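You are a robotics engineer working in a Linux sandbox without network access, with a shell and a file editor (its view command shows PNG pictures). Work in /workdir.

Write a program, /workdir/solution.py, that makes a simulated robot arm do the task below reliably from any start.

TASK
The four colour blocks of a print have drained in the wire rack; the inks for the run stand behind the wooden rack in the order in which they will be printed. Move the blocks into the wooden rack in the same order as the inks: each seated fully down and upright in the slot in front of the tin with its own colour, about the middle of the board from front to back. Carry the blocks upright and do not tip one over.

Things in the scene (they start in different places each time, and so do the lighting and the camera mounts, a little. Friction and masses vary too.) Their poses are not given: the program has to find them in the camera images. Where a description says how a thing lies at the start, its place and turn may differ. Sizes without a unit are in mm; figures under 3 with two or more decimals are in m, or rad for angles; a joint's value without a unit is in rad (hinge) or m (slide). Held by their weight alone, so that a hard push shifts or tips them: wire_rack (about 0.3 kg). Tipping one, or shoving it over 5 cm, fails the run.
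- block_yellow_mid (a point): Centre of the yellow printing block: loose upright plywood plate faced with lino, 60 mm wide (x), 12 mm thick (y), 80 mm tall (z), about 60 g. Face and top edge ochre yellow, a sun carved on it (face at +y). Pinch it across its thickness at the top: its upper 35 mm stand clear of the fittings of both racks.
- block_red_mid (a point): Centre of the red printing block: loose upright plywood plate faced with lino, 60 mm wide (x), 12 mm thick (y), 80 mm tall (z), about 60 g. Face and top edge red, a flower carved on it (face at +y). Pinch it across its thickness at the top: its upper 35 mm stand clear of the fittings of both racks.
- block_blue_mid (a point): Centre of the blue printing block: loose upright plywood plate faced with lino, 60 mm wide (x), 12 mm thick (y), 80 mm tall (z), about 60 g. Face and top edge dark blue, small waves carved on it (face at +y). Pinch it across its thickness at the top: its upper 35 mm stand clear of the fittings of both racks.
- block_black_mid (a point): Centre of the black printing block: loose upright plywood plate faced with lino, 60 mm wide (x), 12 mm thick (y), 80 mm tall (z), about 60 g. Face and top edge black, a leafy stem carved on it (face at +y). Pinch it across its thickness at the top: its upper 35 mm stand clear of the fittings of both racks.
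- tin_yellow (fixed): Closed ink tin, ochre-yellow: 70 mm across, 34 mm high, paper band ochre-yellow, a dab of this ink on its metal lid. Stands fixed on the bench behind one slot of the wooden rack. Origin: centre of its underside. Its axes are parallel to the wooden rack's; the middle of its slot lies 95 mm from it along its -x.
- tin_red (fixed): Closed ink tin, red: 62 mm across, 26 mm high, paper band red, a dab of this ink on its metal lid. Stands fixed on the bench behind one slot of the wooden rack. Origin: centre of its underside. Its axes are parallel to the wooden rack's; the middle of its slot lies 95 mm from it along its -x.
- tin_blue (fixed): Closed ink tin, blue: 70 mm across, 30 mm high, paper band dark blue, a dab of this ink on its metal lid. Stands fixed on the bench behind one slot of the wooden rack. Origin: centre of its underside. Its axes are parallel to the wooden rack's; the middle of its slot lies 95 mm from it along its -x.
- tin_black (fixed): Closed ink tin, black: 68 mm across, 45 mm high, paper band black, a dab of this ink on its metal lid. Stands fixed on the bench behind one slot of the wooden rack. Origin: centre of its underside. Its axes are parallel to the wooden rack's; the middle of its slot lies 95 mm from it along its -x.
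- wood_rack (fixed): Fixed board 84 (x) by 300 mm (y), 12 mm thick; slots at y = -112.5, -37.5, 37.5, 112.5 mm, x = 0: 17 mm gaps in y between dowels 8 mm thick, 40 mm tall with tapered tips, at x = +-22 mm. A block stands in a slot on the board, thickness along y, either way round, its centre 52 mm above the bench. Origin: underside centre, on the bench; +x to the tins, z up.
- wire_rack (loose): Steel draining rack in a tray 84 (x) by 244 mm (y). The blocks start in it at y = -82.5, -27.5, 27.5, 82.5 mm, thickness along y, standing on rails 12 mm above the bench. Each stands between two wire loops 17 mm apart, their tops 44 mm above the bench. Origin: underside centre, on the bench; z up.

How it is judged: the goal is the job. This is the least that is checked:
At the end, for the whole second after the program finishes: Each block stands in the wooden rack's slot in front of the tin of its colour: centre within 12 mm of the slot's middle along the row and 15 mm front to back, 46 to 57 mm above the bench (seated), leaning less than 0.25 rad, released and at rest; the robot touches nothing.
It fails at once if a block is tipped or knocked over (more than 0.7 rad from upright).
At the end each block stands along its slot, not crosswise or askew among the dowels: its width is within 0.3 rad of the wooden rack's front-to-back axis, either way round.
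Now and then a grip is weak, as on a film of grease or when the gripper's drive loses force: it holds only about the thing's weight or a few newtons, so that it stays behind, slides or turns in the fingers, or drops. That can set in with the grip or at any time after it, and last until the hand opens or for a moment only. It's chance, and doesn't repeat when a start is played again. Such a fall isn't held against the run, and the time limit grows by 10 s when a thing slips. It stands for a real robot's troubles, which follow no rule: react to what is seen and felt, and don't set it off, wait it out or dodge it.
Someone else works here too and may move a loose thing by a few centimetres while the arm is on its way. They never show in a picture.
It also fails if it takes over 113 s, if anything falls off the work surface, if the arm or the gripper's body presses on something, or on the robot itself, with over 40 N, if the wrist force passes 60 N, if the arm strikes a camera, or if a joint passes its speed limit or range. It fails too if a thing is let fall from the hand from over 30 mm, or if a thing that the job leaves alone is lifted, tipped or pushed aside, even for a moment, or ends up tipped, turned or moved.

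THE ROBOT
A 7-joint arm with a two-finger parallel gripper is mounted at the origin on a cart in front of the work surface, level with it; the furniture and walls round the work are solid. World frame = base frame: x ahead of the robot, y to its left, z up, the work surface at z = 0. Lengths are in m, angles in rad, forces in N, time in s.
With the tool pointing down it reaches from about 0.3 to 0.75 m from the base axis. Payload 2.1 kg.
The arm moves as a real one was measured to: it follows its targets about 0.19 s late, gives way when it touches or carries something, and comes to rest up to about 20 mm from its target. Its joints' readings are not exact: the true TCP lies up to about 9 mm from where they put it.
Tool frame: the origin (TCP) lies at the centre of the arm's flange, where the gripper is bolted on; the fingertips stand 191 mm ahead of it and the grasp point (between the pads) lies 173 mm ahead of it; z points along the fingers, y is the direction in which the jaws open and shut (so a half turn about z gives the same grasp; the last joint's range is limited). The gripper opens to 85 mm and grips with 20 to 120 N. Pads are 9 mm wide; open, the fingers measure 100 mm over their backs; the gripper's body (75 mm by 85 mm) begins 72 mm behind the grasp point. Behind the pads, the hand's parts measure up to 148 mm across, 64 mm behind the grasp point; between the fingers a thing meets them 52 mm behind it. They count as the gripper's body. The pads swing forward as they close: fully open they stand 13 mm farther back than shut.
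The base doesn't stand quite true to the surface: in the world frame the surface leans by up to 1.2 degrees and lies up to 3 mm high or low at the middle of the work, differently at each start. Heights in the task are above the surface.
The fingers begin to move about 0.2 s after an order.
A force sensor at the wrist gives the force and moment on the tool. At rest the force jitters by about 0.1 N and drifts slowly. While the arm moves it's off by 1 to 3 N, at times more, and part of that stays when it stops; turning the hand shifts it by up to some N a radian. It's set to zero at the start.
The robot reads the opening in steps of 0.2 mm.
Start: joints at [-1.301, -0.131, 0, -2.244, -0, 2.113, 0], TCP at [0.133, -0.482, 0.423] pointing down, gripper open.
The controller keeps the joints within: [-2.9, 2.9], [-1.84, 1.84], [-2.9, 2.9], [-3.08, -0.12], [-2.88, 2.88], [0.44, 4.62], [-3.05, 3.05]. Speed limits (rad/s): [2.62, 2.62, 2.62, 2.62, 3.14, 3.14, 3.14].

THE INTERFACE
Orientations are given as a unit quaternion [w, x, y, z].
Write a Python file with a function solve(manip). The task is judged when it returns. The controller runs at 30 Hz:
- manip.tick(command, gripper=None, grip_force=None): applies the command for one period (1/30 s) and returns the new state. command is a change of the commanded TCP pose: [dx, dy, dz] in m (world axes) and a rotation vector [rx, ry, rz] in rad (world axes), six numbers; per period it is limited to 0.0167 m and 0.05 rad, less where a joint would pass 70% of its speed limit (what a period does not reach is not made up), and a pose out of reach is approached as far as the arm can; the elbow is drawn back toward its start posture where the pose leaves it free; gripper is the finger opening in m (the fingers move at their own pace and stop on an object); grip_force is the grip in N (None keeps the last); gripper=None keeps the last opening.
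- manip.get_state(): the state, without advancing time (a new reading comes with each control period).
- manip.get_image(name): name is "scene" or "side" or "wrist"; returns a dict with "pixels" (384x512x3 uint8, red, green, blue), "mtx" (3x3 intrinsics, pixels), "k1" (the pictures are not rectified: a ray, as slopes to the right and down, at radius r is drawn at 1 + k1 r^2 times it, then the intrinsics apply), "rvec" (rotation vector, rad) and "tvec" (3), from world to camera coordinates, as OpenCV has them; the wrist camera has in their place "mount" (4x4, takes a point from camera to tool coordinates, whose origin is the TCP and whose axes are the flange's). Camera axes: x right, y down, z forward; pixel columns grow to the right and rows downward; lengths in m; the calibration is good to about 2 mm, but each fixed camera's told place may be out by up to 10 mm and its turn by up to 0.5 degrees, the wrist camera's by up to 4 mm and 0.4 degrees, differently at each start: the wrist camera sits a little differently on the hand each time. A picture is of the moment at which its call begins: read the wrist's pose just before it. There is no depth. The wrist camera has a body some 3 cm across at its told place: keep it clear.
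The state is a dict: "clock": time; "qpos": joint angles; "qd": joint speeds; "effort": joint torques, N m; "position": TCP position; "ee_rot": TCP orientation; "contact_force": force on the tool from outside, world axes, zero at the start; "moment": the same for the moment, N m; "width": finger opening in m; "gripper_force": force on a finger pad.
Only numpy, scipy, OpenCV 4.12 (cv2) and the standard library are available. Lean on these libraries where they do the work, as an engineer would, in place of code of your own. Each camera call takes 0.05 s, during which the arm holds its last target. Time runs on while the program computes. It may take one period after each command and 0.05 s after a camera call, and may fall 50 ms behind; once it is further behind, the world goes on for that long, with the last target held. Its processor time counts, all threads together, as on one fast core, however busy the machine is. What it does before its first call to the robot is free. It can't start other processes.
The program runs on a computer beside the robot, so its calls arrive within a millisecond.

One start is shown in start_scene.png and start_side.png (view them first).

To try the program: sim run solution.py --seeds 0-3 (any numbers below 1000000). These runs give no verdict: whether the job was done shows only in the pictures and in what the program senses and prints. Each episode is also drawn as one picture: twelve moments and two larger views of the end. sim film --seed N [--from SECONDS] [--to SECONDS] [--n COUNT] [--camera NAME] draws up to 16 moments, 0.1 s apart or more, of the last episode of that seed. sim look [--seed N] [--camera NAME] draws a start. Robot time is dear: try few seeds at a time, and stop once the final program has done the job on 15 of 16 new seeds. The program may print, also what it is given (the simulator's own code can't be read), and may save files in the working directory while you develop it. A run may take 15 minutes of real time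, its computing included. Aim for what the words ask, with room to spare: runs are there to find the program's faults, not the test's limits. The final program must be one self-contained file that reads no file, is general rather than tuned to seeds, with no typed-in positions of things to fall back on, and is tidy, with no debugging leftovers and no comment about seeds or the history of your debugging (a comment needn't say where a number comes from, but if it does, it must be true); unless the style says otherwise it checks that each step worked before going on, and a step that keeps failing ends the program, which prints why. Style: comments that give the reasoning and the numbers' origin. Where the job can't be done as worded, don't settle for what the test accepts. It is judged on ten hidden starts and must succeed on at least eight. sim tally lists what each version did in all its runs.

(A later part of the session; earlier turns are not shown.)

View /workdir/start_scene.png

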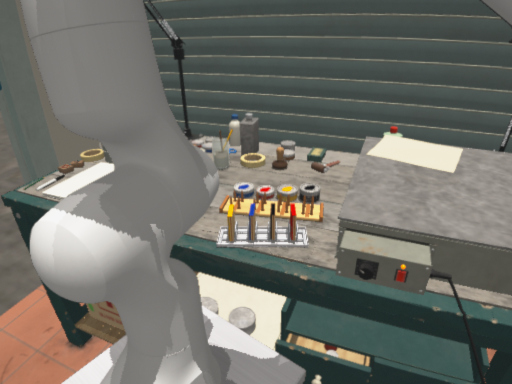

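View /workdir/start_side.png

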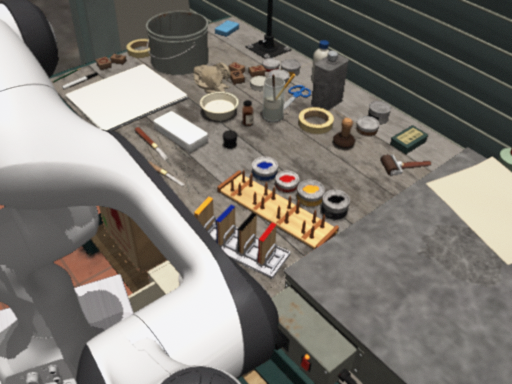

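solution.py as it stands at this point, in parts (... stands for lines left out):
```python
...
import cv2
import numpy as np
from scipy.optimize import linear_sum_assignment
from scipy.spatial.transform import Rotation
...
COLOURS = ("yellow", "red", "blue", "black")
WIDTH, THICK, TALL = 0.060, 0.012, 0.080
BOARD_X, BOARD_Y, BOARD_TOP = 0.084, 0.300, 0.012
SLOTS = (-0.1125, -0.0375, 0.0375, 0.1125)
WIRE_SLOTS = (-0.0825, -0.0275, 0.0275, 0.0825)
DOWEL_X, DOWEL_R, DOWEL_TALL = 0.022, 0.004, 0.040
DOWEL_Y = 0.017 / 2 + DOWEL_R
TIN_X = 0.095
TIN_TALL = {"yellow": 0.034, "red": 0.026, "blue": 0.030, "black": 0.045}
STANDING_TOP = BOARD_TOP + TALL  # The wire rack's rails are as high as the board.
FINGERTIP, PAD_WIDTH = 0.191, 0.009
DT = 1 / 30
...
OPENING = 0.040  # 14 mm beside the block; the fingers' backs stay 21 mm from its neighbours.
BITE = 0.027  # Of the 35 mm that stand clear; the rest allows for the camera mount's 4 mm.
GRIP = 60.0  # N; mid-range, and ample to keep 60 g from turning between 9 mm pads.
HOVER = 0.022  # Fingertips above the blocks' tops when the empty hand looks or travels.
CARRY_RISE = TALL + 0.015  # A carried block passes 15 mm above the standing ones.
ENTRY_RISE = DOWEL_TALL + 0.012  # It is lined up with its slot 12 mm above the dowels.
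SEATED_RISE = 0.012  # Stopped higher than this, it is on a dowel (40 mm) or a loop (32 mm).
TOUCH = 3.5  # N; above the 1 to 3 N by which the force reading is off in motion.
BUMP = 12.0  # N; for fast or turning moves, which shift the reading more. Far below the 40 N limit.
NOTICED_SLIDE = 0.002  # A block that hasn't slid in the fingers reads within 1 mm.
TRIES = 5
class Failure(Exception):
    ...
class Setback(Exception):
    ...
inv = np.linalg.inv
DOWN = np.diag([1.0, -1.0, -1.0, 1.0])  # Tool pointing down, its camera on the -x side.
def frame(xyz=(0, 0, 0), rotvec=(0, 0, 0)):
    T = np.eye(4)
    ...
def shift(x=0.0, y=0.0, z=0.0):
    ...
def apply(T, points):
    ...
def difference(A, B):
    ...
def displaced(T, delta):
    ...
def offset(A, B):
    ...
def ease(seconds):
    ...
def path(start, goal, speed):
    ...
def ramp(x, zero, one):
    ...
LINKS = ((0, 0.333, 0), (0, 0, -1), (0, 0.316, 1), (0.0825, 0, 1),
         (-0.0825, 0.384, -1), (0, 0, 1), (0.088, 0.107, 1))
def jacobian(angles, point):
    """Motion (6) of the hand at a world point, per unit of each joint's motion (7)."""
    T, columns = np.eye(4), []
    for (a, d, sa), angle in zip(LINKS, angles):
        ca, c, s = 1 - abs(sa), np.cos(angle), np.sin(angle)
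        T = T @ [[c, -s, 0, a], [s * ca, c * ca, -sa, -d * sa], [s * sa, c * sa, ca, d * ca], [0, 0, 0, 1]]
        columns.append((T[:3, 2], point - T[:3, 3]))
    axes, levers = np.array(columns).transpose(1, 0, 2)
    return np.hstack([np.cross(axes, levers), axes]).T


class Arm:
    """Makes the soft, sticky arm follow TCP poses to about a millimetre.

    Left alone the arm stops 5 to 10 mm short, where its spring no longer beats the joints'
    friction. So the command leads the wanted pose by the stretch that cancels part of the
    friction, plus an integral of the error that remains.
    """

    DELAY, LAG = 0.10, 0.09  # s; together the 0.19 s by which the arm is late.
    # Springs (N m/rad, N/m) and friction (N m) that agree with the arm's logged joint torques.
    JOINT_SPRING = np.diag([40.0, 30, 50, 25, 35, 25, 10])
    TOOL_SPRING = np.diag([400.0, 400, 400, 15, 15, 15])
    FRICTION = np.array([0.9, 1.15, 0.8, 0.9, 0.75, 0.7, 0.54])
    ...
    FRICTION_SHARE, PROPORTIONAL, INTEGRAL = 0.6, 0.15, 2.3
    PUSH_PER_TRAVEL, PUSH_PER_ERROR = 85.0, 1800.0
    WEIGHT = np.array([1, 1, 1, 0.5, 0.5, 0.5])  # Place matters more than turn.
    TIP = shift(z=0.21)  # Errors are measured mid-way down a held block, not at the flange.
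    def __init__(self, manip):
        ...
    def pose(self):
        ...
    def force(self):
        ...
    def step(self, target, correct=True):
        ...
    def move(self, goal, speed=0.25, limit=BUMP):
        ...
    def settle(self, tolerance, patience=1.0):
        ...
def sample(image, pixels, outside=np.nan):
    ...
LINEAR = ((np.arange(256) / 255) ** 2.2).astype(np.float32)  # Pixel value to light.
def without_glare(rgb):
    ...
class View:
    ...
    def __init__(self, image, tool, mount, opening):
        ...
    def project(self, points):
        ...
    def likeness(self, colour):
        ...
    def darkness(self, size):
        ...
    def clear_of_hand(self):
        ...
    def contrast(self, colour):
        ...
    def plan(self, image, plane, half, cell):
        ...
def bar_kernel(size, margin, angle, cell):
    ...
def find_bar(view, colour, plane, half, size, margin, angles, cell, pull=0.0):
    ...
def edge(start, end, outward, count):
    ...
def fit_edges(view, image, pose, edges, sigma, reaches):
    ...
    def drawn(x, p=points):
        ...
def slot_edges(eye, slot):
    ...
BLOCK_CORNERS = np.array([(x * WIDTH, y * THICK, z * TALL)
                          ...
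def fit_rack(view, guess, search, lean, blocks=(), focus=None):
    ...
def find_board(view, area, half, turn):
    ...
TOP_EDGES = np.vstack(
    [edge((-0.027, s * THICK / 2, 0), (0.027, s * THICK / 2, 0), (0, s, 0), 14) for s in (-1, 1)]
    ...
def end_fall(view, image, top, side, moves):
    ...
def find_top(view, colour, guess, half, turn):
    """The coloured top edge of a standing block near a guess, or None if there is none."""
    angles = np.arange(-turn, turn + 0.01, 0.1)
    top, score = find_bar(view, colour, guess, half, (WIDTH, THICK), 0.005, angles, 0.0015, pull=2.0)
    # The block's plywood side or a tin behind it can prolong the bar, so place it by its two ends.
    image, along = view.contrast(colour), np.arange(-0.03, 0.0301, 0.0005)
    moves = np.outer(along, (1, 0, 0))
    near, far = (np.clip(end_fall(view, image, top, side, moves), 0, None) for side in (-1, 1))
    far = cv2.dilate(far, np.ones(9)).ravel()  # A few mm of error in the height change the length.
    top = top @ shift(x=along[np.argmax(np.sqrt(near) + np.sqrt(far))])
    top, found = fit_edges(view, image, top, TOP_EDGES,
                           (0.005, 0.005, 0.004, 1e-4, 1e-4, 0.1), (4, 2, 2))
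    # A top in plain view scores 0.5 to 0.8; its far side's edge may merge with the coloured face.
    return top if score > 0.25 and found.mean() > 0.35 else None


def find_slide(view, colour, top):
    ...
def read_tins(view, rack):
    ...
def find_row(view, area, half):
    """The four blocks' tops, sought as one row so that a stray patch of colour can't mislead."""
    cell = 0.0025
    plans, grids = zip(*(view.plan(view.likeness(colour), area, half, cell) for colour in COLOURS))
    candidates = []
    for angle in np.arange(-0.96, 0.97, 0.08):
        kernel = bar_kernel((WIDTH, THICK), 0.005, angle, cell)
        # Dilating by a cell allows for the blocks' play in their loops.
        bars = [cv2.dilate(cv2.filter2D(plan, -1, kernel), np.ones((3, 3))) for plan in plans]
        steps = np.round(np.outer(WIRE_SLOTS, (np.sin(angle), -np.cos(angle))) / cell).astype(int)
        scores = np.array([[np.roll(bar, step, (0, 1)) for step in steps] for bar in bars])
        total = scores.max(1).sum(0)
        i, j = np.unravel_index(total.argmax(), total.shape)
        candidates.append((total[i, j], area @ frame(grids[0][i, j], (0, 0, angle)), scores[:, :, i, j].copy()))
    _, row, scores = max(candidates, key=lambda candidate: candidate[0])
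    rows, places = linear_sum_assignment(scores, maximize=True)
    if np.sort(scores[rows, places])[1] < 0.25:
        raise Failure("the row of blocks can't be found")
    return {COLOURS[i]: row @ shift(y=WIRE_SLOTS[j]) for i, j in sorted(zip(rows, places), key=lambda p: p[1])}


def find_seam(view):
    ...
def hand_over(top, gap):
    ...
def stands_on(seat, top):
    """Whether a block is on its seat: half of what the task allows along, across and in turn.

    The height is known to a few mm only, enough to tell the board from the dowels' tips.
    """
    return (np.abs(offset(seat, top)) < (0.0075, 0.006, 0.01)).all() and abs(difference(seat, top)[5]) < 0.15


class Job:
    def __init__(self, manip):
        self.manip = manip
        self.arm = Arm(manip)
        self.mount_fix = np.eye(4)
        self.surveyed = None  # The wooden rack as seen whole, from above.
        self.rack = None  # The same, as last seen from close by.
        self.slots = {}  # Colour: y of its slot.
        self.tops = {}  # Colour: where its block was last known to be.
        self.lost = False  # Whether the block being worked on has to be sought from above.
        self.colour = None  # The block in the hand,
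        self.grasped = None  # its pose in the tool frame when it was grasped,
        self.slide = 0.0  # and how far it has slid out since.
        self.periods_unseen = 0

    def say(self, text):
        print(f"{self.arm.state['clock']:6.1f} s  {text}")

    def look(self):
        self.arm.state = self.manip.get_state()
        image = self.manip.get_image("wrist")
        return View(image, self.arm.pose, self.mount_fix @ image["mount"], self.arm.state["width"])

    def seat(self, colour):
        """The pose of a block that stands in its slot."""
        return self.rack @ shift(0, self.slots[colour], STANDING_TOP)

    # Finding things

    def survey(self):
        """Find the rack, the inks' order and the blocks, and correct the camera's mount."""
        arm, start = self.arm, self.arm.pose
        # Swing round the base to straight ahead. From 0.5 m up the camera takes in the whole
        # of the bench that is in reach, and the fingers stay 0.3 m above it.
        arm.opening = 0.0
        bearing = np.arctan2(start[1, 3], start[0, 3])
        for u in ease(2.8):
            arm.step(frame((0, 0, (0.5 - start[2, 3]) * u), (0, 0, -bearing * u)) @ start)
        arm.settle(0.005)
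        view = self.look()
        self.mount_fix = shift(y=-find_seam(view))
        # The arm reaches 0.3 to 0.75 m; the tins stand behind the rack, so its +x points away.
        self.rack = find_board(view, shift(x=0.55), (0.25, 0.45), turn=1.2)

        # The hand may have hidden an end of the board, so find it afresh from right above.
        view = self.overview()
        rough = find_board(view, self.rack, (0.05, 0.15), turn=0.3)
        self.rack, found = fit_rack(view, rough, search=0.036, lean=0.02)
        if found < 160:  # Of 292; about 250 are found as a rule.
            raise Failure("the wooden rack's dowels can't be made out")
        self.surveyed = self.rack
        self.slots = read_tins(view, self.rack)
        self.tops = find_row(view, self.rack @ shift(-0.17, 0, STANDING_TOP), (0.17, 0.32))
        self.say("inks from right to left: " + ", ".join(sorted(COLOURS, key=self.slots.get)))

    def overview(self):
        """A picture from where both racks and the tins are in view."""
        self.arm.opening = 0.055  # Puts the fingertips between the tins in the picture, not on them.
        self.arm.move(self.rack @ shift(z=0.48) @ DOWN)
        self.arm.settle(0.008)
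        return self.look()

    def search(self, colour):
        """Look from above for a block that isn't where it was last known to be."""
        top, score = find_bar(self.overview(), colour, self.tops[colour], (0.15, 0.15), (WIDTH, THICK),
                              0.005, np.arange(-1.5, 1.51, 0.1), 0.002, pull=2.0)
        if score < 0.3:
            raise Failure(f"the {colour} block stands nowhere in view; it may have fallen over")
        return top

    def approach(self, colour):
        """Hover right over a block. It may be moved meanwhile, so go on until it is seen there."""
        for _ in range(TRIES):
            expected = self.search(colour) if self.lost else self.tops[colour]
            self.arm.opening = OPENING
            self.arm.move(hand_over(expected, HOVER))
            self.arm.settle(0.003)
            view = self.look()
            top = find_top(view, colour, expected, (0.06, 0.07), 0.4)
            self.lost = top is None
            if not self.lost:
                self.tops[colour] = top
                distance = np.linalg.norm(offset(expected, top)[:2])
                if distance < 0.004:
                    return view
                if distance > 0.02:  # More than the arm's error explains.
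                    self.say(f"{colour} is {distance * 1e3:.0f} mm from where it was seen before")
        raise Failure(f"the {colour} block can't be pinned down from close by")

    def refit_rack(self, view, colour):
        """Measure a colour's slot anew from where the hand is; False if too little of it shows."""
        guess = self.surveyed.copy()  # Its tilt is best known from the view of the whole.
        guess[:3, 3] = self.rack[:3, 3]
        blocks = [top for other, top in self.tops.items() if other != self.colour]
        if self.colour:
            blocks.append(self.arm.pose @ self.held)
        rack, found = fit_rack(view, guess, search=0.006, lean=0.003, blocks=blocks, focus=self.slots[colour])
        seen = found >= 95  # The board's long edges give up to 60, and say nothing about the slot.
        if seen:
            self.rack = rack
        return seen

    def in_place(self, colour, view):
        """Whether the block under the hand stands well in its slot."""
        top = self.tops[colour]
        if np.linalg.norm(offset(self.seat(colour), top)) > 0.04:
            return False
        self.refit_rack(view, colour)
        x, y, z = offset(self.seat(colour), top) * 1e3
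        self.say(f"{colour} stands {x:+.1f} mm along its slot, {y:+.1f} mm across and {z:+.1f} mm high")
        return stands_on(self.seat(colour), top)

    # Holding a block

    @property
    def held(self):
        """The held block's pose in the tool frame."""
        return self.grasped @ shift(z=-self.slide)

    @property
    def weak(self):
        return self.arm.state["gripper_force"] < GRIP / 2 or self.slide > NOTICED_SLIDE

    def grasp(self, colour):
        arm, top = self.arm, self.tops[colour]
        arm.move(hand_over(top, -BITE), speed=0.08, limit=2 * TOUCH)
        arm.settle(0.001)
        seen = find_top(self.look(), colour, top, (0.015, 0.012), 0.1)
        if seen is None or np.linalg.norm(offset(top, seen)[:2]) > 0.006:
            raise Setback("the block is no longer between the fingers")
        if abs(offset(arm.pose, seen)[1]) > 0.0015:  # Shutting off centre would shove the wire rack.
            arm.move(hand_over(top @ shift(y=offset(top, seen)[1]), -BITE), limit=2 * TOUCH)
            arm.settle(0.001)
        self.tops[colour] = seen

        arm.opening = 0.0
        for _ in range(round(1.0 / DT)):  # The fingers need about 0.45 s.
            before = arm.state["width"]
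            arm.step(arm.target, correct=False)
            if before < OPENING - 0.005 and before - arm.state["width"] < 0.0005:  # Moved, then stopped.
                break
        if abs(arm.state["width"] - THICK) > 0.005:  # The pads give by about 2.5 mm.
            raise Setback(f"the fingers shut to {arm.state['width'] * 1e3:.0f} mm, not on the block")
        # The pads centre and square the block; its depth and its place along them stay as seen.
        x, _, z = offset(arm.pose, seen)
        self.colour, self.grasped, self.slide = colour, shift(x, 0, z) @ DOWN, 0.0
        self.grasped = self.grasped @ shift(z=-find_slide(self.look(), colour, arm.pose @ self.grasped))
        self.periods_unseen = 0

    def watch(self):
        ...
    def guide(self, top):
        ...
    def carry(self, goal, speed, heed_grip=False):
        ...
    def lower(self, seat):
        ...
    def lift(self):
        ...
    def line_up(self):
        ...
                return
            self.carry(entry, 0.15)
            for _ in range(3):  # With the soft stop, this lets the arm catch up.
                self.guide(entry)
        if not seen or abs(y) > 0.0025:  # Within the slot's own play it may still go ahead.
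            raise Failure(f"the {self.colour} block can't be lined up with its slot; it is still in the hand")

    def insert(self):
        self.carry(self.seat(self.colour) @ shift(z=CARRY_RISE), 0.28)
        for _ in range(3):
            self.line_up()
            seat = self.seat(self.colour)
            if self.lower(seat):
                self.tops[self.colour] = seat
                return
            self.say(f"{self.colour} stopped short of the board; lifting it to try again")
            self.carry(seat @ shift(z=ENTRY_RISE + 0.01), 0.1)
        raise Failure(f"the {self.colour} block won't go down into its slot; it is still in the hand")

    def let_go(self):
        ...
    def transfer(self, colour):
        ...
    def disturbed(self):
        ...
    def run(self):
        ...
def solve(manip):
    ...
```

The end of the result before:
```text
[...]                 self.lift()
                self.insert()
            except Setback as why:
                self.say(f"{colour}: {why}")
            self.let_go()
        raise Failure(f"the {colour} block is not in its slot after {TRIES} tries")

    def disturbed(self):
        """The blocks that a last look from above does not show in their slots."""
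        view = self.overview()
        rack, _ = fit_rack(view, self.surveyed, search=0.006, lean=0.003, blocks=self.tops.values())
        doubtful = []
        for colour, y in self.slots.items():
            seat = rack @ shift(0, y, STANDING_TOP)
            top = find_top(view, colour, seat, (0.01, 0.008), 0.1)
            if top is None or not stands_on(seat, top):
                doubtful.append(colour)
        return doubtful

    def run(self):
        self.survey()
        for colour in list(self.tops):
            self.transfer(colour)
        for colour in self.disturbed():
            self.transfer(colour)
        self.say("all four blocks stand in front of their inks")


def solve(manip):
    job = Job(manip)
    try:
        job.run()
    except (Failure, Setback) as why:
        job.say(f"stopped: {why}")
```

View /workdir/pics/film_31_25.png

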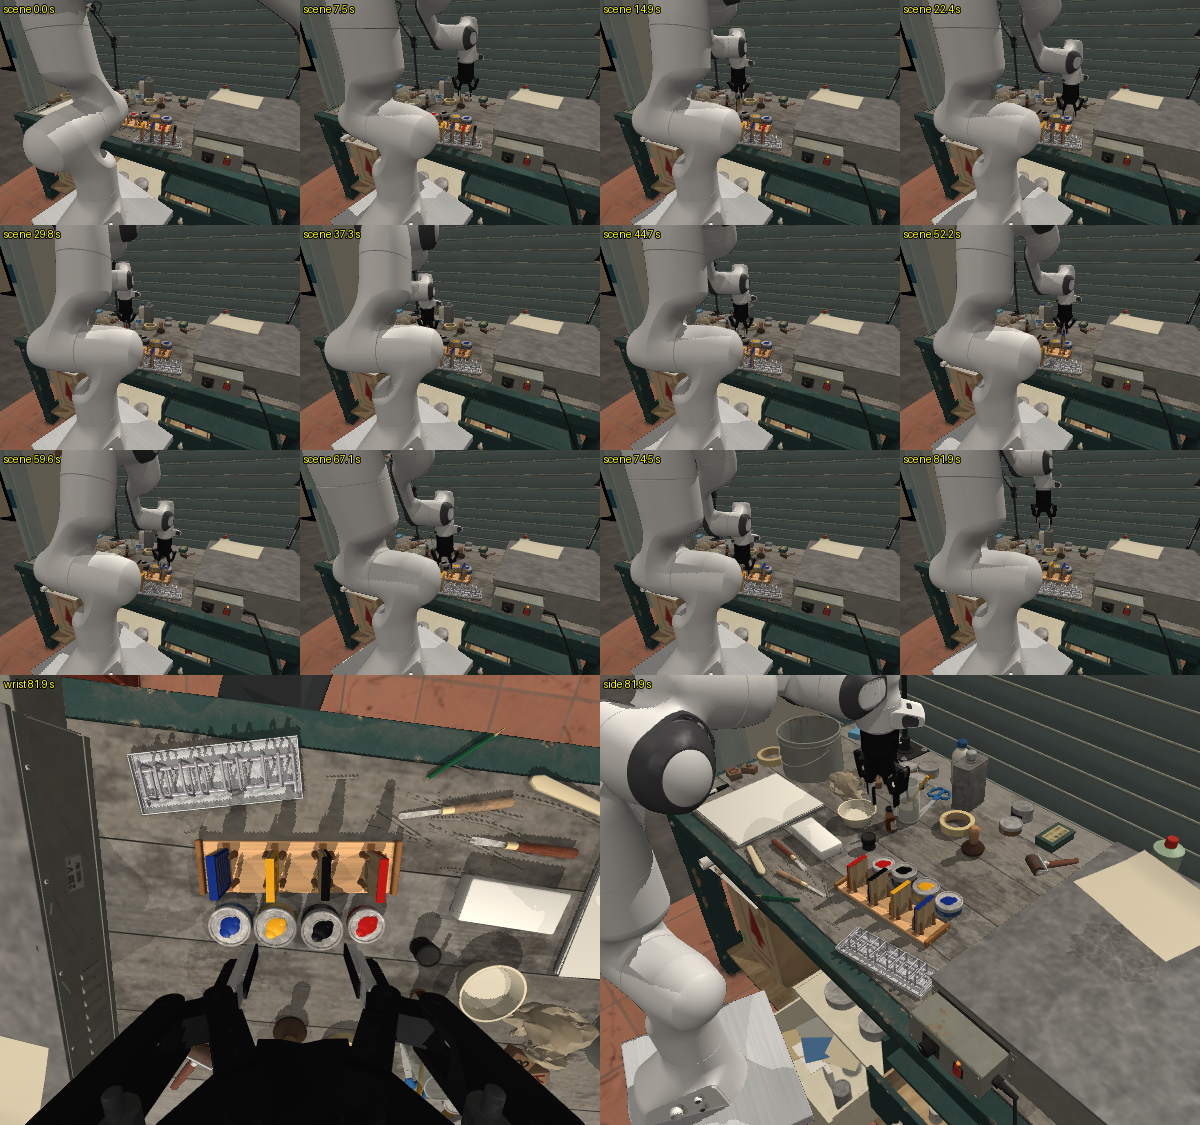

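```bash
cd /workdir; python3 - <<'E'
s=open("solution.py").read()
def rep(a,b):
    global s
    assert s.count(a)==1,a
    s=s.replace(a,b)
rep("# A top in plain view scores 0.5 to 0.8; its far side's edge may merge with the coloured face.","# Tops seen from close by score 0.35 to 0.8; one long edge may merge with the coloured face.")
rep("    # Springs (N m/rad, N/m) and friction (N m) that agree with the arm's logged joint torques.\n","    # Springs (N m/rad, N/m) and friction (N m), rounded from fits to logged joint torques. The\n    # springs of joints 1, 3, 5 and 7 are assumed; the whole retraces logged motion to about 1 mm.\n")
rep("        self.tops = find_row(","        # The tins fill the far side of the rack, so seek the blocks on the robot's side of it.\n        self.tops = find_row(")
rep("        self.grasped = self.grasped @ shift(z=-find_slide(","        # Zero the slide gauge on a picture of the fresh grip.\n        self.grasped = self.grasped @ shift(z=-find_slide(")
rep("    def grasp(self, colour):\n",'    def grasp(self, colour):\n        """Go down over the block, see that it is still between the fingers, and pinch it."""\n')
rep("    def insert(self):\n",'    def insert(self):\n        """Carry the block over to its slot and seat it; if it lands on a dowel, line it up anew."""\n')
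rep("    def weak(self):\n",'    def weak(self):\n        """Whether the pads have lost their force or the block is sliding out."""\n')
rep("if np.sort(scores[rows, places])[1] < 0.25:\n","if np.sort(scores[rows, places])[1] < 0.25:  # Three clear tops settle the fourth's place.\n")
rep("if np.linalg.norm(offset(self.seat(colour), top)) > 0.04:\n","if np.linalg.norm(offset(self.seat(colour), top)) > 0.04:  # Half-way to the next slot.\n")
open("solution.py","w").write(s)
E
sim run solution.py --seeds 100-107 | grep -v -E "printed|inks from"
```

```text
seed 100: ran (50.99 s, 0.39 s of it while the program computed)
  peaks (forces smoothed over 0.04 s; joint_speed as a share of its limit): {'wrist_N': 4.7, 'joint_speed': 0.4}
      16.7 s  black stands +1.9 mm along its slot, -0.4 mm across and +2.0 mm high
      27.5 s  red stands +2.6 mm along its slot, -0.2 mm across and -0.7 mm high
      37.4 s  blue stands +4.8 mm along its slot, +0.8 mm across and -3.4 mm high
      48.4 s  yellow stands +1.1 mm along its slot, +0.9 mm across and -1.0 mm high
      49.6 s  all four blocks stand in front of their inks
seed 101: ran (49.94 s, 0.38 s of it while the program computed)
  peaks (forces smoothed over 0.04 s; joint_speed as a share of its limit): {'wrist_N': 4.27, 'joint_speed': 0.36}
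      17.2 s  black stands +1.8 mm along its slot, -1.5 mm across and +2.0 mm high
      27.7 s  red stands +1.8 mm along its slot, -1.3 mm across and +3.5 mm high
      37.5 s  blue stands +2.2 mm along its slot, -0.3 mm across and +1.0 mm high
      47.4 s  yellow stands +2.2 mm along its slot, -0.1 mm across and +3.0 mm high
      48.6 s  all four blocks stand in front of their inks
seed 102: ran (49.24 s, 0.39 s of it while the program computed)
  peaks (forces smoothed over 0.04 s; joint_speed as a share of its limit): {'wrist_N': 5.02, 'joint_speed': 0.39}
      17.1 s  black stands +1.9 mm along its slot, -0.9 mm across and +0.8 mm high
      26.9 s  yellow stands +2.7 mm along its slot, -0.8 mm across and -1.0 mm high
      36.7 s  red stands +2.3 mm along its slot, -1.2 mm across and -1.7 mm high
      46.7 s  blue stands +3.2 mm along its slot, +0.8 mm across and -2.3 mm high
      47.9 s  all four blocks stand in front of their inks
seed 103: ran (58.45 s, 0.35 s of it while the program computed)
  peaks (forces smoothed over 0.04 s; joint_speed as a share of its limit): {'wrist_N': 4.55, 'joint_speed': 0.37}
      15.6 s  red stands +2.1 mm along its slot, -1.1 mm across and +1.5 mm high
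      19.8 s  black has slid +6 mm in the fingers
      21.3 s  black: the grip went weak, so the block was set back
      30.6 s  black stands +2.3 mm along its slot, -0.3 mm across and +2.0 mm high
      41.0 s  blue stands +1.8 mm along its slot, +0.4 mm across and +1.4 mm high
      46.0 s  yellow: the grip went weak, so the block was set back
      55.8 s  yellow stands +2.2 mm along its slot, -0.8 mm across and +2.5 mm high
      57.1 s  all four blocks stand in front of their inks
seed 104: ran (47.88 s, 0.38 s of it while the program computed)
  peaks (forces smoothed over 0.04 s; joint_speed as a share of its limit): {'wrist_N': 4.24, 'joint_speed': 0.37}
      16.7 s  black stands +1.3 mm along its slot, -0.8 mm across and +1.0 mm high
      26.0 s  red stands +1.7 mm along its slot, -0.8 mm across and -0.8 mm high
      35.6 s  yellow stands +1.3 mm along its slot, -0.8 mm across and +0.8 mm high
      45.2 s  blue stands +2.3 mm along its slot, -0.7 mm across and +0.8 mm high
      46.5 s  all four blocks stand in front of their inks
seed 105: ran (51.73 s, 0.4 s of it while the program computed)
  peaks (forces smoothed over 0.04 s; joint_speed as a share of its limit): {'wrist_N': 4.36, 'joint_speed': 0.38}
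      16.3 s  yellow stands +1.9 mm along its slot, -1.4 mm across and +1.0 mm high
      27.2 s  blue stands +1.6 mm along its slot, +0.1 mm across and -0.0 mm high
      38.1 s  red stands +1.8 mm along its slot, -1.1 mm across and +1.3 mm high
      49.1 s  black stands +0.3 mm along its slot, -1.8 mm across and +4.8 mm high
      50.4 s  all four blocks stand in front of their inks
seed 106: ran (54.84 s, 0.38 s of it while the program computed)
  peaks (forces smoothed over 0.04 s; joint_speed as a share of its limit): {'wrist_N': 5.45, 'joint_speed': 0.37}
      17.3 s  blue stands +2.6 mm along its slot, -1.0 mm across and +2.4 mm high
      23.1 s  red: the grip went weak, so the block was set back
      32.4 s  red stands +2.4 mm along its slot, -1.3 mm across and +1.4 mm high
      42.4 s  black stands +1.3 mm along its slot, -1.1 mm across and +2.9 mm high
      52.3 s  yellow stands +3.0 mm along its slot, +1.8 mm across and +1.5 mm high
      53.5 s  all four blocks stand in front of their inks
seed 107: ran (55.92 s, 0.37 s of it while the program computed)
  peaks (forces smoothed over 0.04 s; joint_speed as a share of its limit): {'wrist_N': 4.5, 'joint_speed': 0.34}
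      17.2 s  black stands -0.3 mm along its slot, -2.3 mm across and +4.7 mm high
      27.8 s  blue stands +2.0 mm along its slot, -1.4 mm across and -1.7 mm high
      38.5 s  yellow stands +2.5 mm along its slot, -1.5 mm across and -0.8 mm high
      43.7 s  red: the grip went weak, so the block was set back
      53.4 s  red stands +2.4 mm along its slot, -0.4 mm across and -0.6 mm high
      54.6 s  all four blocks stand in front of their inks
seed 100 drawn, picture: /workdir/pics/film_42_100.png
seed 101 drawn, picture: /workdir/pics/film_42_101.png
seed 102 drawn, picture: /workdir/pics/film_42_102.png
seed 103 drawn, picture: /workdir/pics/film_42_103.png
seed 104 drawn, picture: /workdir/pics/film_42_104.png
seed 105 drawn, picture: /workdir/pics/film_42_105.png
seed 106 drawn, picture: /workdir/pics/film_42_106.png
seed 107 drawn, picture: /workdir/pics/film_42_107.png
8 run
```

```bash
cd /workdir; sim run solution.py --seeds 108-115 | grep -v -E "printed|inks from"; sim tally solution.py
```

```text
seed 108: ran (54.68 s, 0.31 s of it while the program computed)
  peaks (forces smoothed over 0.04 s; joint_speed as a share of its limit): {'wrist_N': 3.87, 'joint_speed': 0.37}
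      12.9 s  red: the grip went weak, so the block was set back
      22.6 s  red stands +1.5 mm along its slot, -0.1 mm across and +3.8 mm high
      32.7 s  yellow stands +1.3 mm along its slot, -0.6 mm across and +3.0 mm high
      42.2 s  black stands +1.8 mm along its slot, -0.6 mm across and +2.0 mm high
      52.1 s  blue stands +2.1 mm along its slot, -0.2 mm across and +3.0 mm high
      53.3 s  all four blocks stand in front of their inks
seed 109: ran (50.71 s, 0.34 s of it while the program computed)
  peaks (forces smoothed over 0.04 s; joint_speed as a share of its limit): {'wrist_N': 4.43, 'joint_speed': 0.36}
      17.0 s  yellow stands +2.2 mm along its slot, +0.4 mm across and -0.4 mm high
      26.7 s  blue stands +1.7 mm along its slot, -0.6 mm across and -0.9 mm high
      37.4 s  red stands +2.3 mm along its slot, -0.2 mm across and -0.7 mm high
      48.1 s  black stands +1.0 mm along its slot, -0.7 mm across and +2.2 mm high
      49.4 s  all four blocks stand in front of their inks
seed 110: ran (63.02 s, 0.37 s of it while the program computed)
  peaks (forces smoothed over 0.04 s; joint_speed as a share of its limit): {'wrist_N': 5.16, 'joint_speed': 0.35}
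      12.4 s  black: the grip went weak, so the block was set back
      17.7 s  black: the grip went weak, so the block was set back
      29.0 s  black stands +0.9 mm along its slot, -0.9 mm across and +2.1 mm high
      38.6 s  yellow stands +2.6 mm along its slot, -0.9 mm across and +1.4 mm high
      49.8 s  red stands +1.5 mm along its slot, -1.1 mm across and +1.4 mm high
      60.3 s  blue stands +3.2 mm along its slot, -0.8 mm across and +1.5 mm high
      61.7 s  all four blocks stand in front of their inks
seed 111: ran (52.76 s, 0.41 s of it while the program computed)
  peaks (forces smoothed over 0.04 s; joint_speed as a share of its limit): {'wrist_N': 4.64, 'joint_speed': 0.36}
      18.1 s  yellow stands +0.5 mm along its slot, -1.0 mm across and -0.8 mm high
      29.0 s  blue stands +0.7 mm along its slot, -0.5 mm across and +0.6 mm high
      39.2 s  black stands +0.9 mm along its slot, -1.0 mm across and +0.0 mm high
      50.2 s  red stands +1.1 mm along its slot, -0.1 mm across and -0.0 mm high
      51.4 s  all four blocks stand in front of their inks
seed 112: ran (49.73 s, 0.37 s of it while the program computed)
  peaks (forces smoothed over 0.04 s; joint_speed as a share of its limit): {'wrist_N': 4.12, 'joint_speed': 0.38}
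      16.5 s  black stands +2.4 mm along its slot, -1.3 mm across and +1.2 mm high
      26.5 s  red stands +2.1 mm along its slot, -0.3 mm across and +1.8 mm high
      36.9 s  blue stands +2.7 mm along its slot, -0.6 mm across and +2.0 mm high
      47.2 s  yellow stands +2.3 mm along its slot, -0.8 mm across and +2.9 mm high
      48.4 s  all four blocks stand in front of their inks
seed 113: ran (49.43 s, 0.39 s of it while the program computed)
  peaks (forces smoothed over 0.04 s; joint_speed as a share of its limit): {'wrist_N': 4.53, 'joint_speed': 0.37}
      16.7 s  black stands +1.9 mm along its slot, -0.0 mm across and +0.6 mm high
      26.4 s  red stands +2.8 mm along its slot, +0.8 mm across and -0.7 mm high
      37.0 s  blue stands +1.6 mm along its slot, +0.1 mm across and +0.2 mm high
      46.9 s  yellow stands +2.2 mm along its slot, -0.1 mm across and -0.1 mm high
      48.1 s  all four blocks stand in front of their inks
seed 114: ran (49.03 s, 0.37 s of it while the program computed)
  peaks (forces smoothed over 0.04 s; joint_speed as a share of its limit): {'wrist_N': 4.58, 'joint_speed': 0.36}
      16.2 s  red stands +2.3 mm along its slot, -1.6 mm across and +0.4 mm high
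      25.6 s  blue stands +1.8 mm along its slot, -0.2 mm across and +0.8 mm high
      35.8 s  yellow stands +2.3 mm along its slot, +0.9 mm across and +1.8 mm high
      46.5 s  black stands +2.4 mm along its slot, +1.5 mm across and -0.6 mm high
      47.7 s  all four blocks stand in front of their inks
seed 115: ran (49.69 s, 0.36 s of it while the program computed)
  peaks (forces smoothed over 0.04 s; joint_speed as a share of its limit): {'wrist_N': 4.27, 'joint_speed': 0.36}
      16.3 s  red stands +1.6 mm along its slot, -1.7 mm across and +0.6 mm high
      26.3 s  blue stands +1.1 mm along its slot, -1.7 mm across and -0.4 mm high
      36.5 s  black stands -0.5 mm along its slot, -1.0 mm across and +5.9 mm high
      47.0 s  yellow stands +3.2 mm along its slot, +0.1 mm across and +0.2 mm high
      48.3 s  all four blocks stand in front of their inks
seed 108 drawn, picture: /workdir/pics/film_50_108.png
seed 109 drawn, picture: /workdir/pics/film_50_109.png
seed 110 drawn, picture: /workdir/pics/film_50_110.png
seed 111 drawn, picture: /workdir/pics/film_50_111.png
seed 112 drawn, picture: /workdir/pics/film_50_112.png
seed 113 drawn, picture: /workdir/pics/film_50_113.png
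seed 114 drawn, picture: /workdir/pics/film_50_114.png
seed 115 drawn, picture: /workdir/pics/film_50_115.png
8 run
version 1, dev/p0.py: 1 runs, on seeds 0; peak wrist force 0 N, highest fall 0 mm, largest shift of a thing to be left alone 3 mm
version 2, dev/p1.py: 1 runs, on seeds 0; peak wrist force 2 N, highest fall 0 mm, largest shift of a thing to be left alone 3 mm
version 3, dev/run.py: 2 runs, on seeds 0-1; peak wrist force 8 N, highest fall 2 mm, largest shift of a thing to be left alone 3 mm
version 4, dev/run.py: 6 runs, on seeds 2-7; peak wrist force 8 N, highest fall 0 mm, largest shift of a thing to be left alone 3 mm
version 5, dev/run.py: 8 runs, on seeds 8-15; peak wrist force 5 N, highest fall 0 mm, largest shift of a thing to be left alone 3 mm
version 6, dev/run.py: 12 runs, on seeds 8-9,15-24; peak wrist force 12 N, highest fall 0 mm, largest shift of a thing to be left alone 3 mm
version 7, dev/run.py: 1 runs, on seeds 25; peak wrist force 9 N, highest fall 11 mm, largest shift of a thing to be left alone 3 mm
version 8, dev/run.py: 3 runs, on seeds 8-9,16; peak wrist force 5 N, highest fall 0 mm, largest shift of a thing to be left alone 3 mm
version 9, solution.py as it stands: 16 runs, on seeds 100-115; peak wrist force 6 N, highest fall 0 mm, largest shift of a thing to be left alone 3 mm
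```

```bash
cd /workdir; python3 - <<'E'
import cv2,glob,numpy as np
o=[]
for s in range(100,116):
    im=cv2.imread(glob.glob(f"pics/film_*_{s}.png")[0]);c=cv2.resize(im[790:980,150:450],None,fx=1.5,fy=1.5,interpolation=cv2.INTER_CUBIC);cv2.putText(c,str(s),(4,18),0,.6,(0,255,0),2);o.append(c)
cv2.imwrite("dev/m.png",np.vstack([np.hstack(o[k:k+4]) for k in range(0,16,4)]))
E
grep -n -i -E "seed|debug|open\(|pickle" solution.py; sed -n 1,45p solution.py
```

View /workdir/dev/m.png

```text
"""Move four printing blocks from the wire rack to the wooden rack, in the order of the inks.

The joint readings misplace the hand by up to 9 mm and a slot leaves 2.5 mm on each side of a
block, so every grasp and every insertion is steered from wrist pictures taken right there: the
arm's error is then the same for the fingers and for what they see, and drops out.

Poses are 4x4 matrices; lengths are in m. A block's pose ("top") is the centre of its top edge,
with x along its width, y across its thickness and z up.
"""
import cv2
import numpy as np
from scipy.optimize import linear_sum_assignment
from scipy.spatial.transform import Rotation

cv2.setNumThreads(1)  # All threads' processor time counts, so more of them gain nothing.

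# Sizes from the task description.
COLOURS = ("yellow", "red", "blue", "black")
WIDTH, THICK, TALL = 0.060, 0.012, 0.080
BOARD_X, BOARD_Y, BOARD_TOP = 0.084, 0.300, 0.012
SLOTS = (-0.1125, -0.0375, 0.0375, 0.1125)
WIRE_SLOTS = (-0.0825, -0.0275, 0.0275, 0.0825)
DOWEL_X, DOWEL_R, DOWEL_TALL = 0.022, 0.004, 0.040
DOWEL_Y = 0.017 / 2 + DOWEL_R
TIN_X = 0.095
TIN_TALL = {"yellow": 0.034, "red": 0.026, "blue": 0.030, "black": 0.045}
STANDING_TOP = BOARD_TOP + TALL  # The wire rack's rails are as high as the board.
FINGERTIP, PAD_WIDTH = 0.191, 0.009
DT = 1 / 30

# Choices.
OPENING = 0.040  # 14 mm beside the block; the fingers' backs stay 21 mm from its neighbours.
BITE = 0.027  # Of the 35 mm that stand clear; the rest allows for the camera mount's 4 mm.
GRIP = 60.0  # N; mid-range, and ample to keep 60 g from turning between 9 mm pads.
HOVER = 0.022  # Fingertips above the blocks' tops when the empty hand looks or travels.
CARRY_RISE = TALL + 0.015  # A carried block passes 15 mm above the standing ones.
ENTRY_RISE = DOWEL_TALL + 0.012  # It is lined up with its slot 12 mm above the dowels.
SEATED_RISE = 0.012  # Stopped higher than this, it is on a dowel (40 mm) or a loop (32 mm).
TOUCH = 3.5  # N; above the 1 to 3 N by which the force reading is off in motion.
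BUMP = 12.0  # N; for fast or turning moves, which shift the reading more. Far below the 40 N limit.
NOTICED_SLIDE = 0.002  # A block that hasn't slid in the fingers reads within 1 mm.
TRIES = 5


class Failure(Exception):
```

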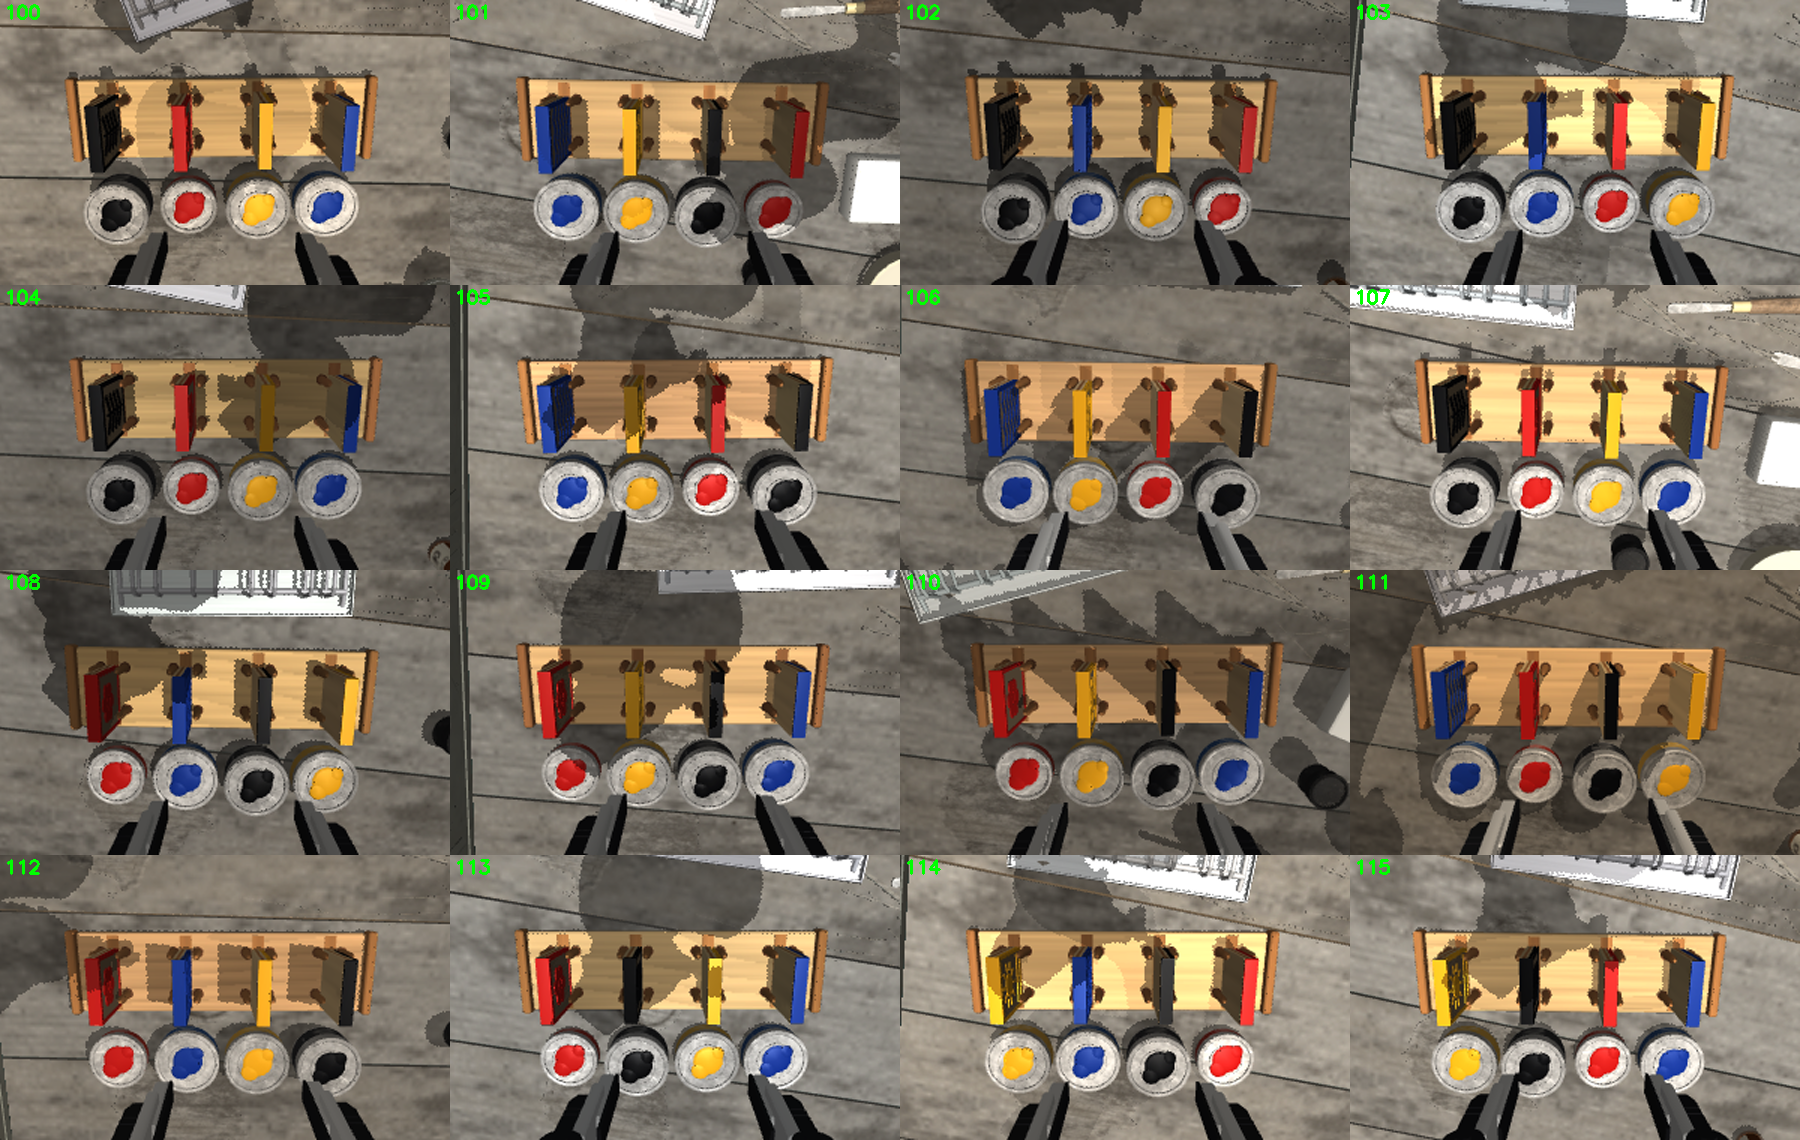

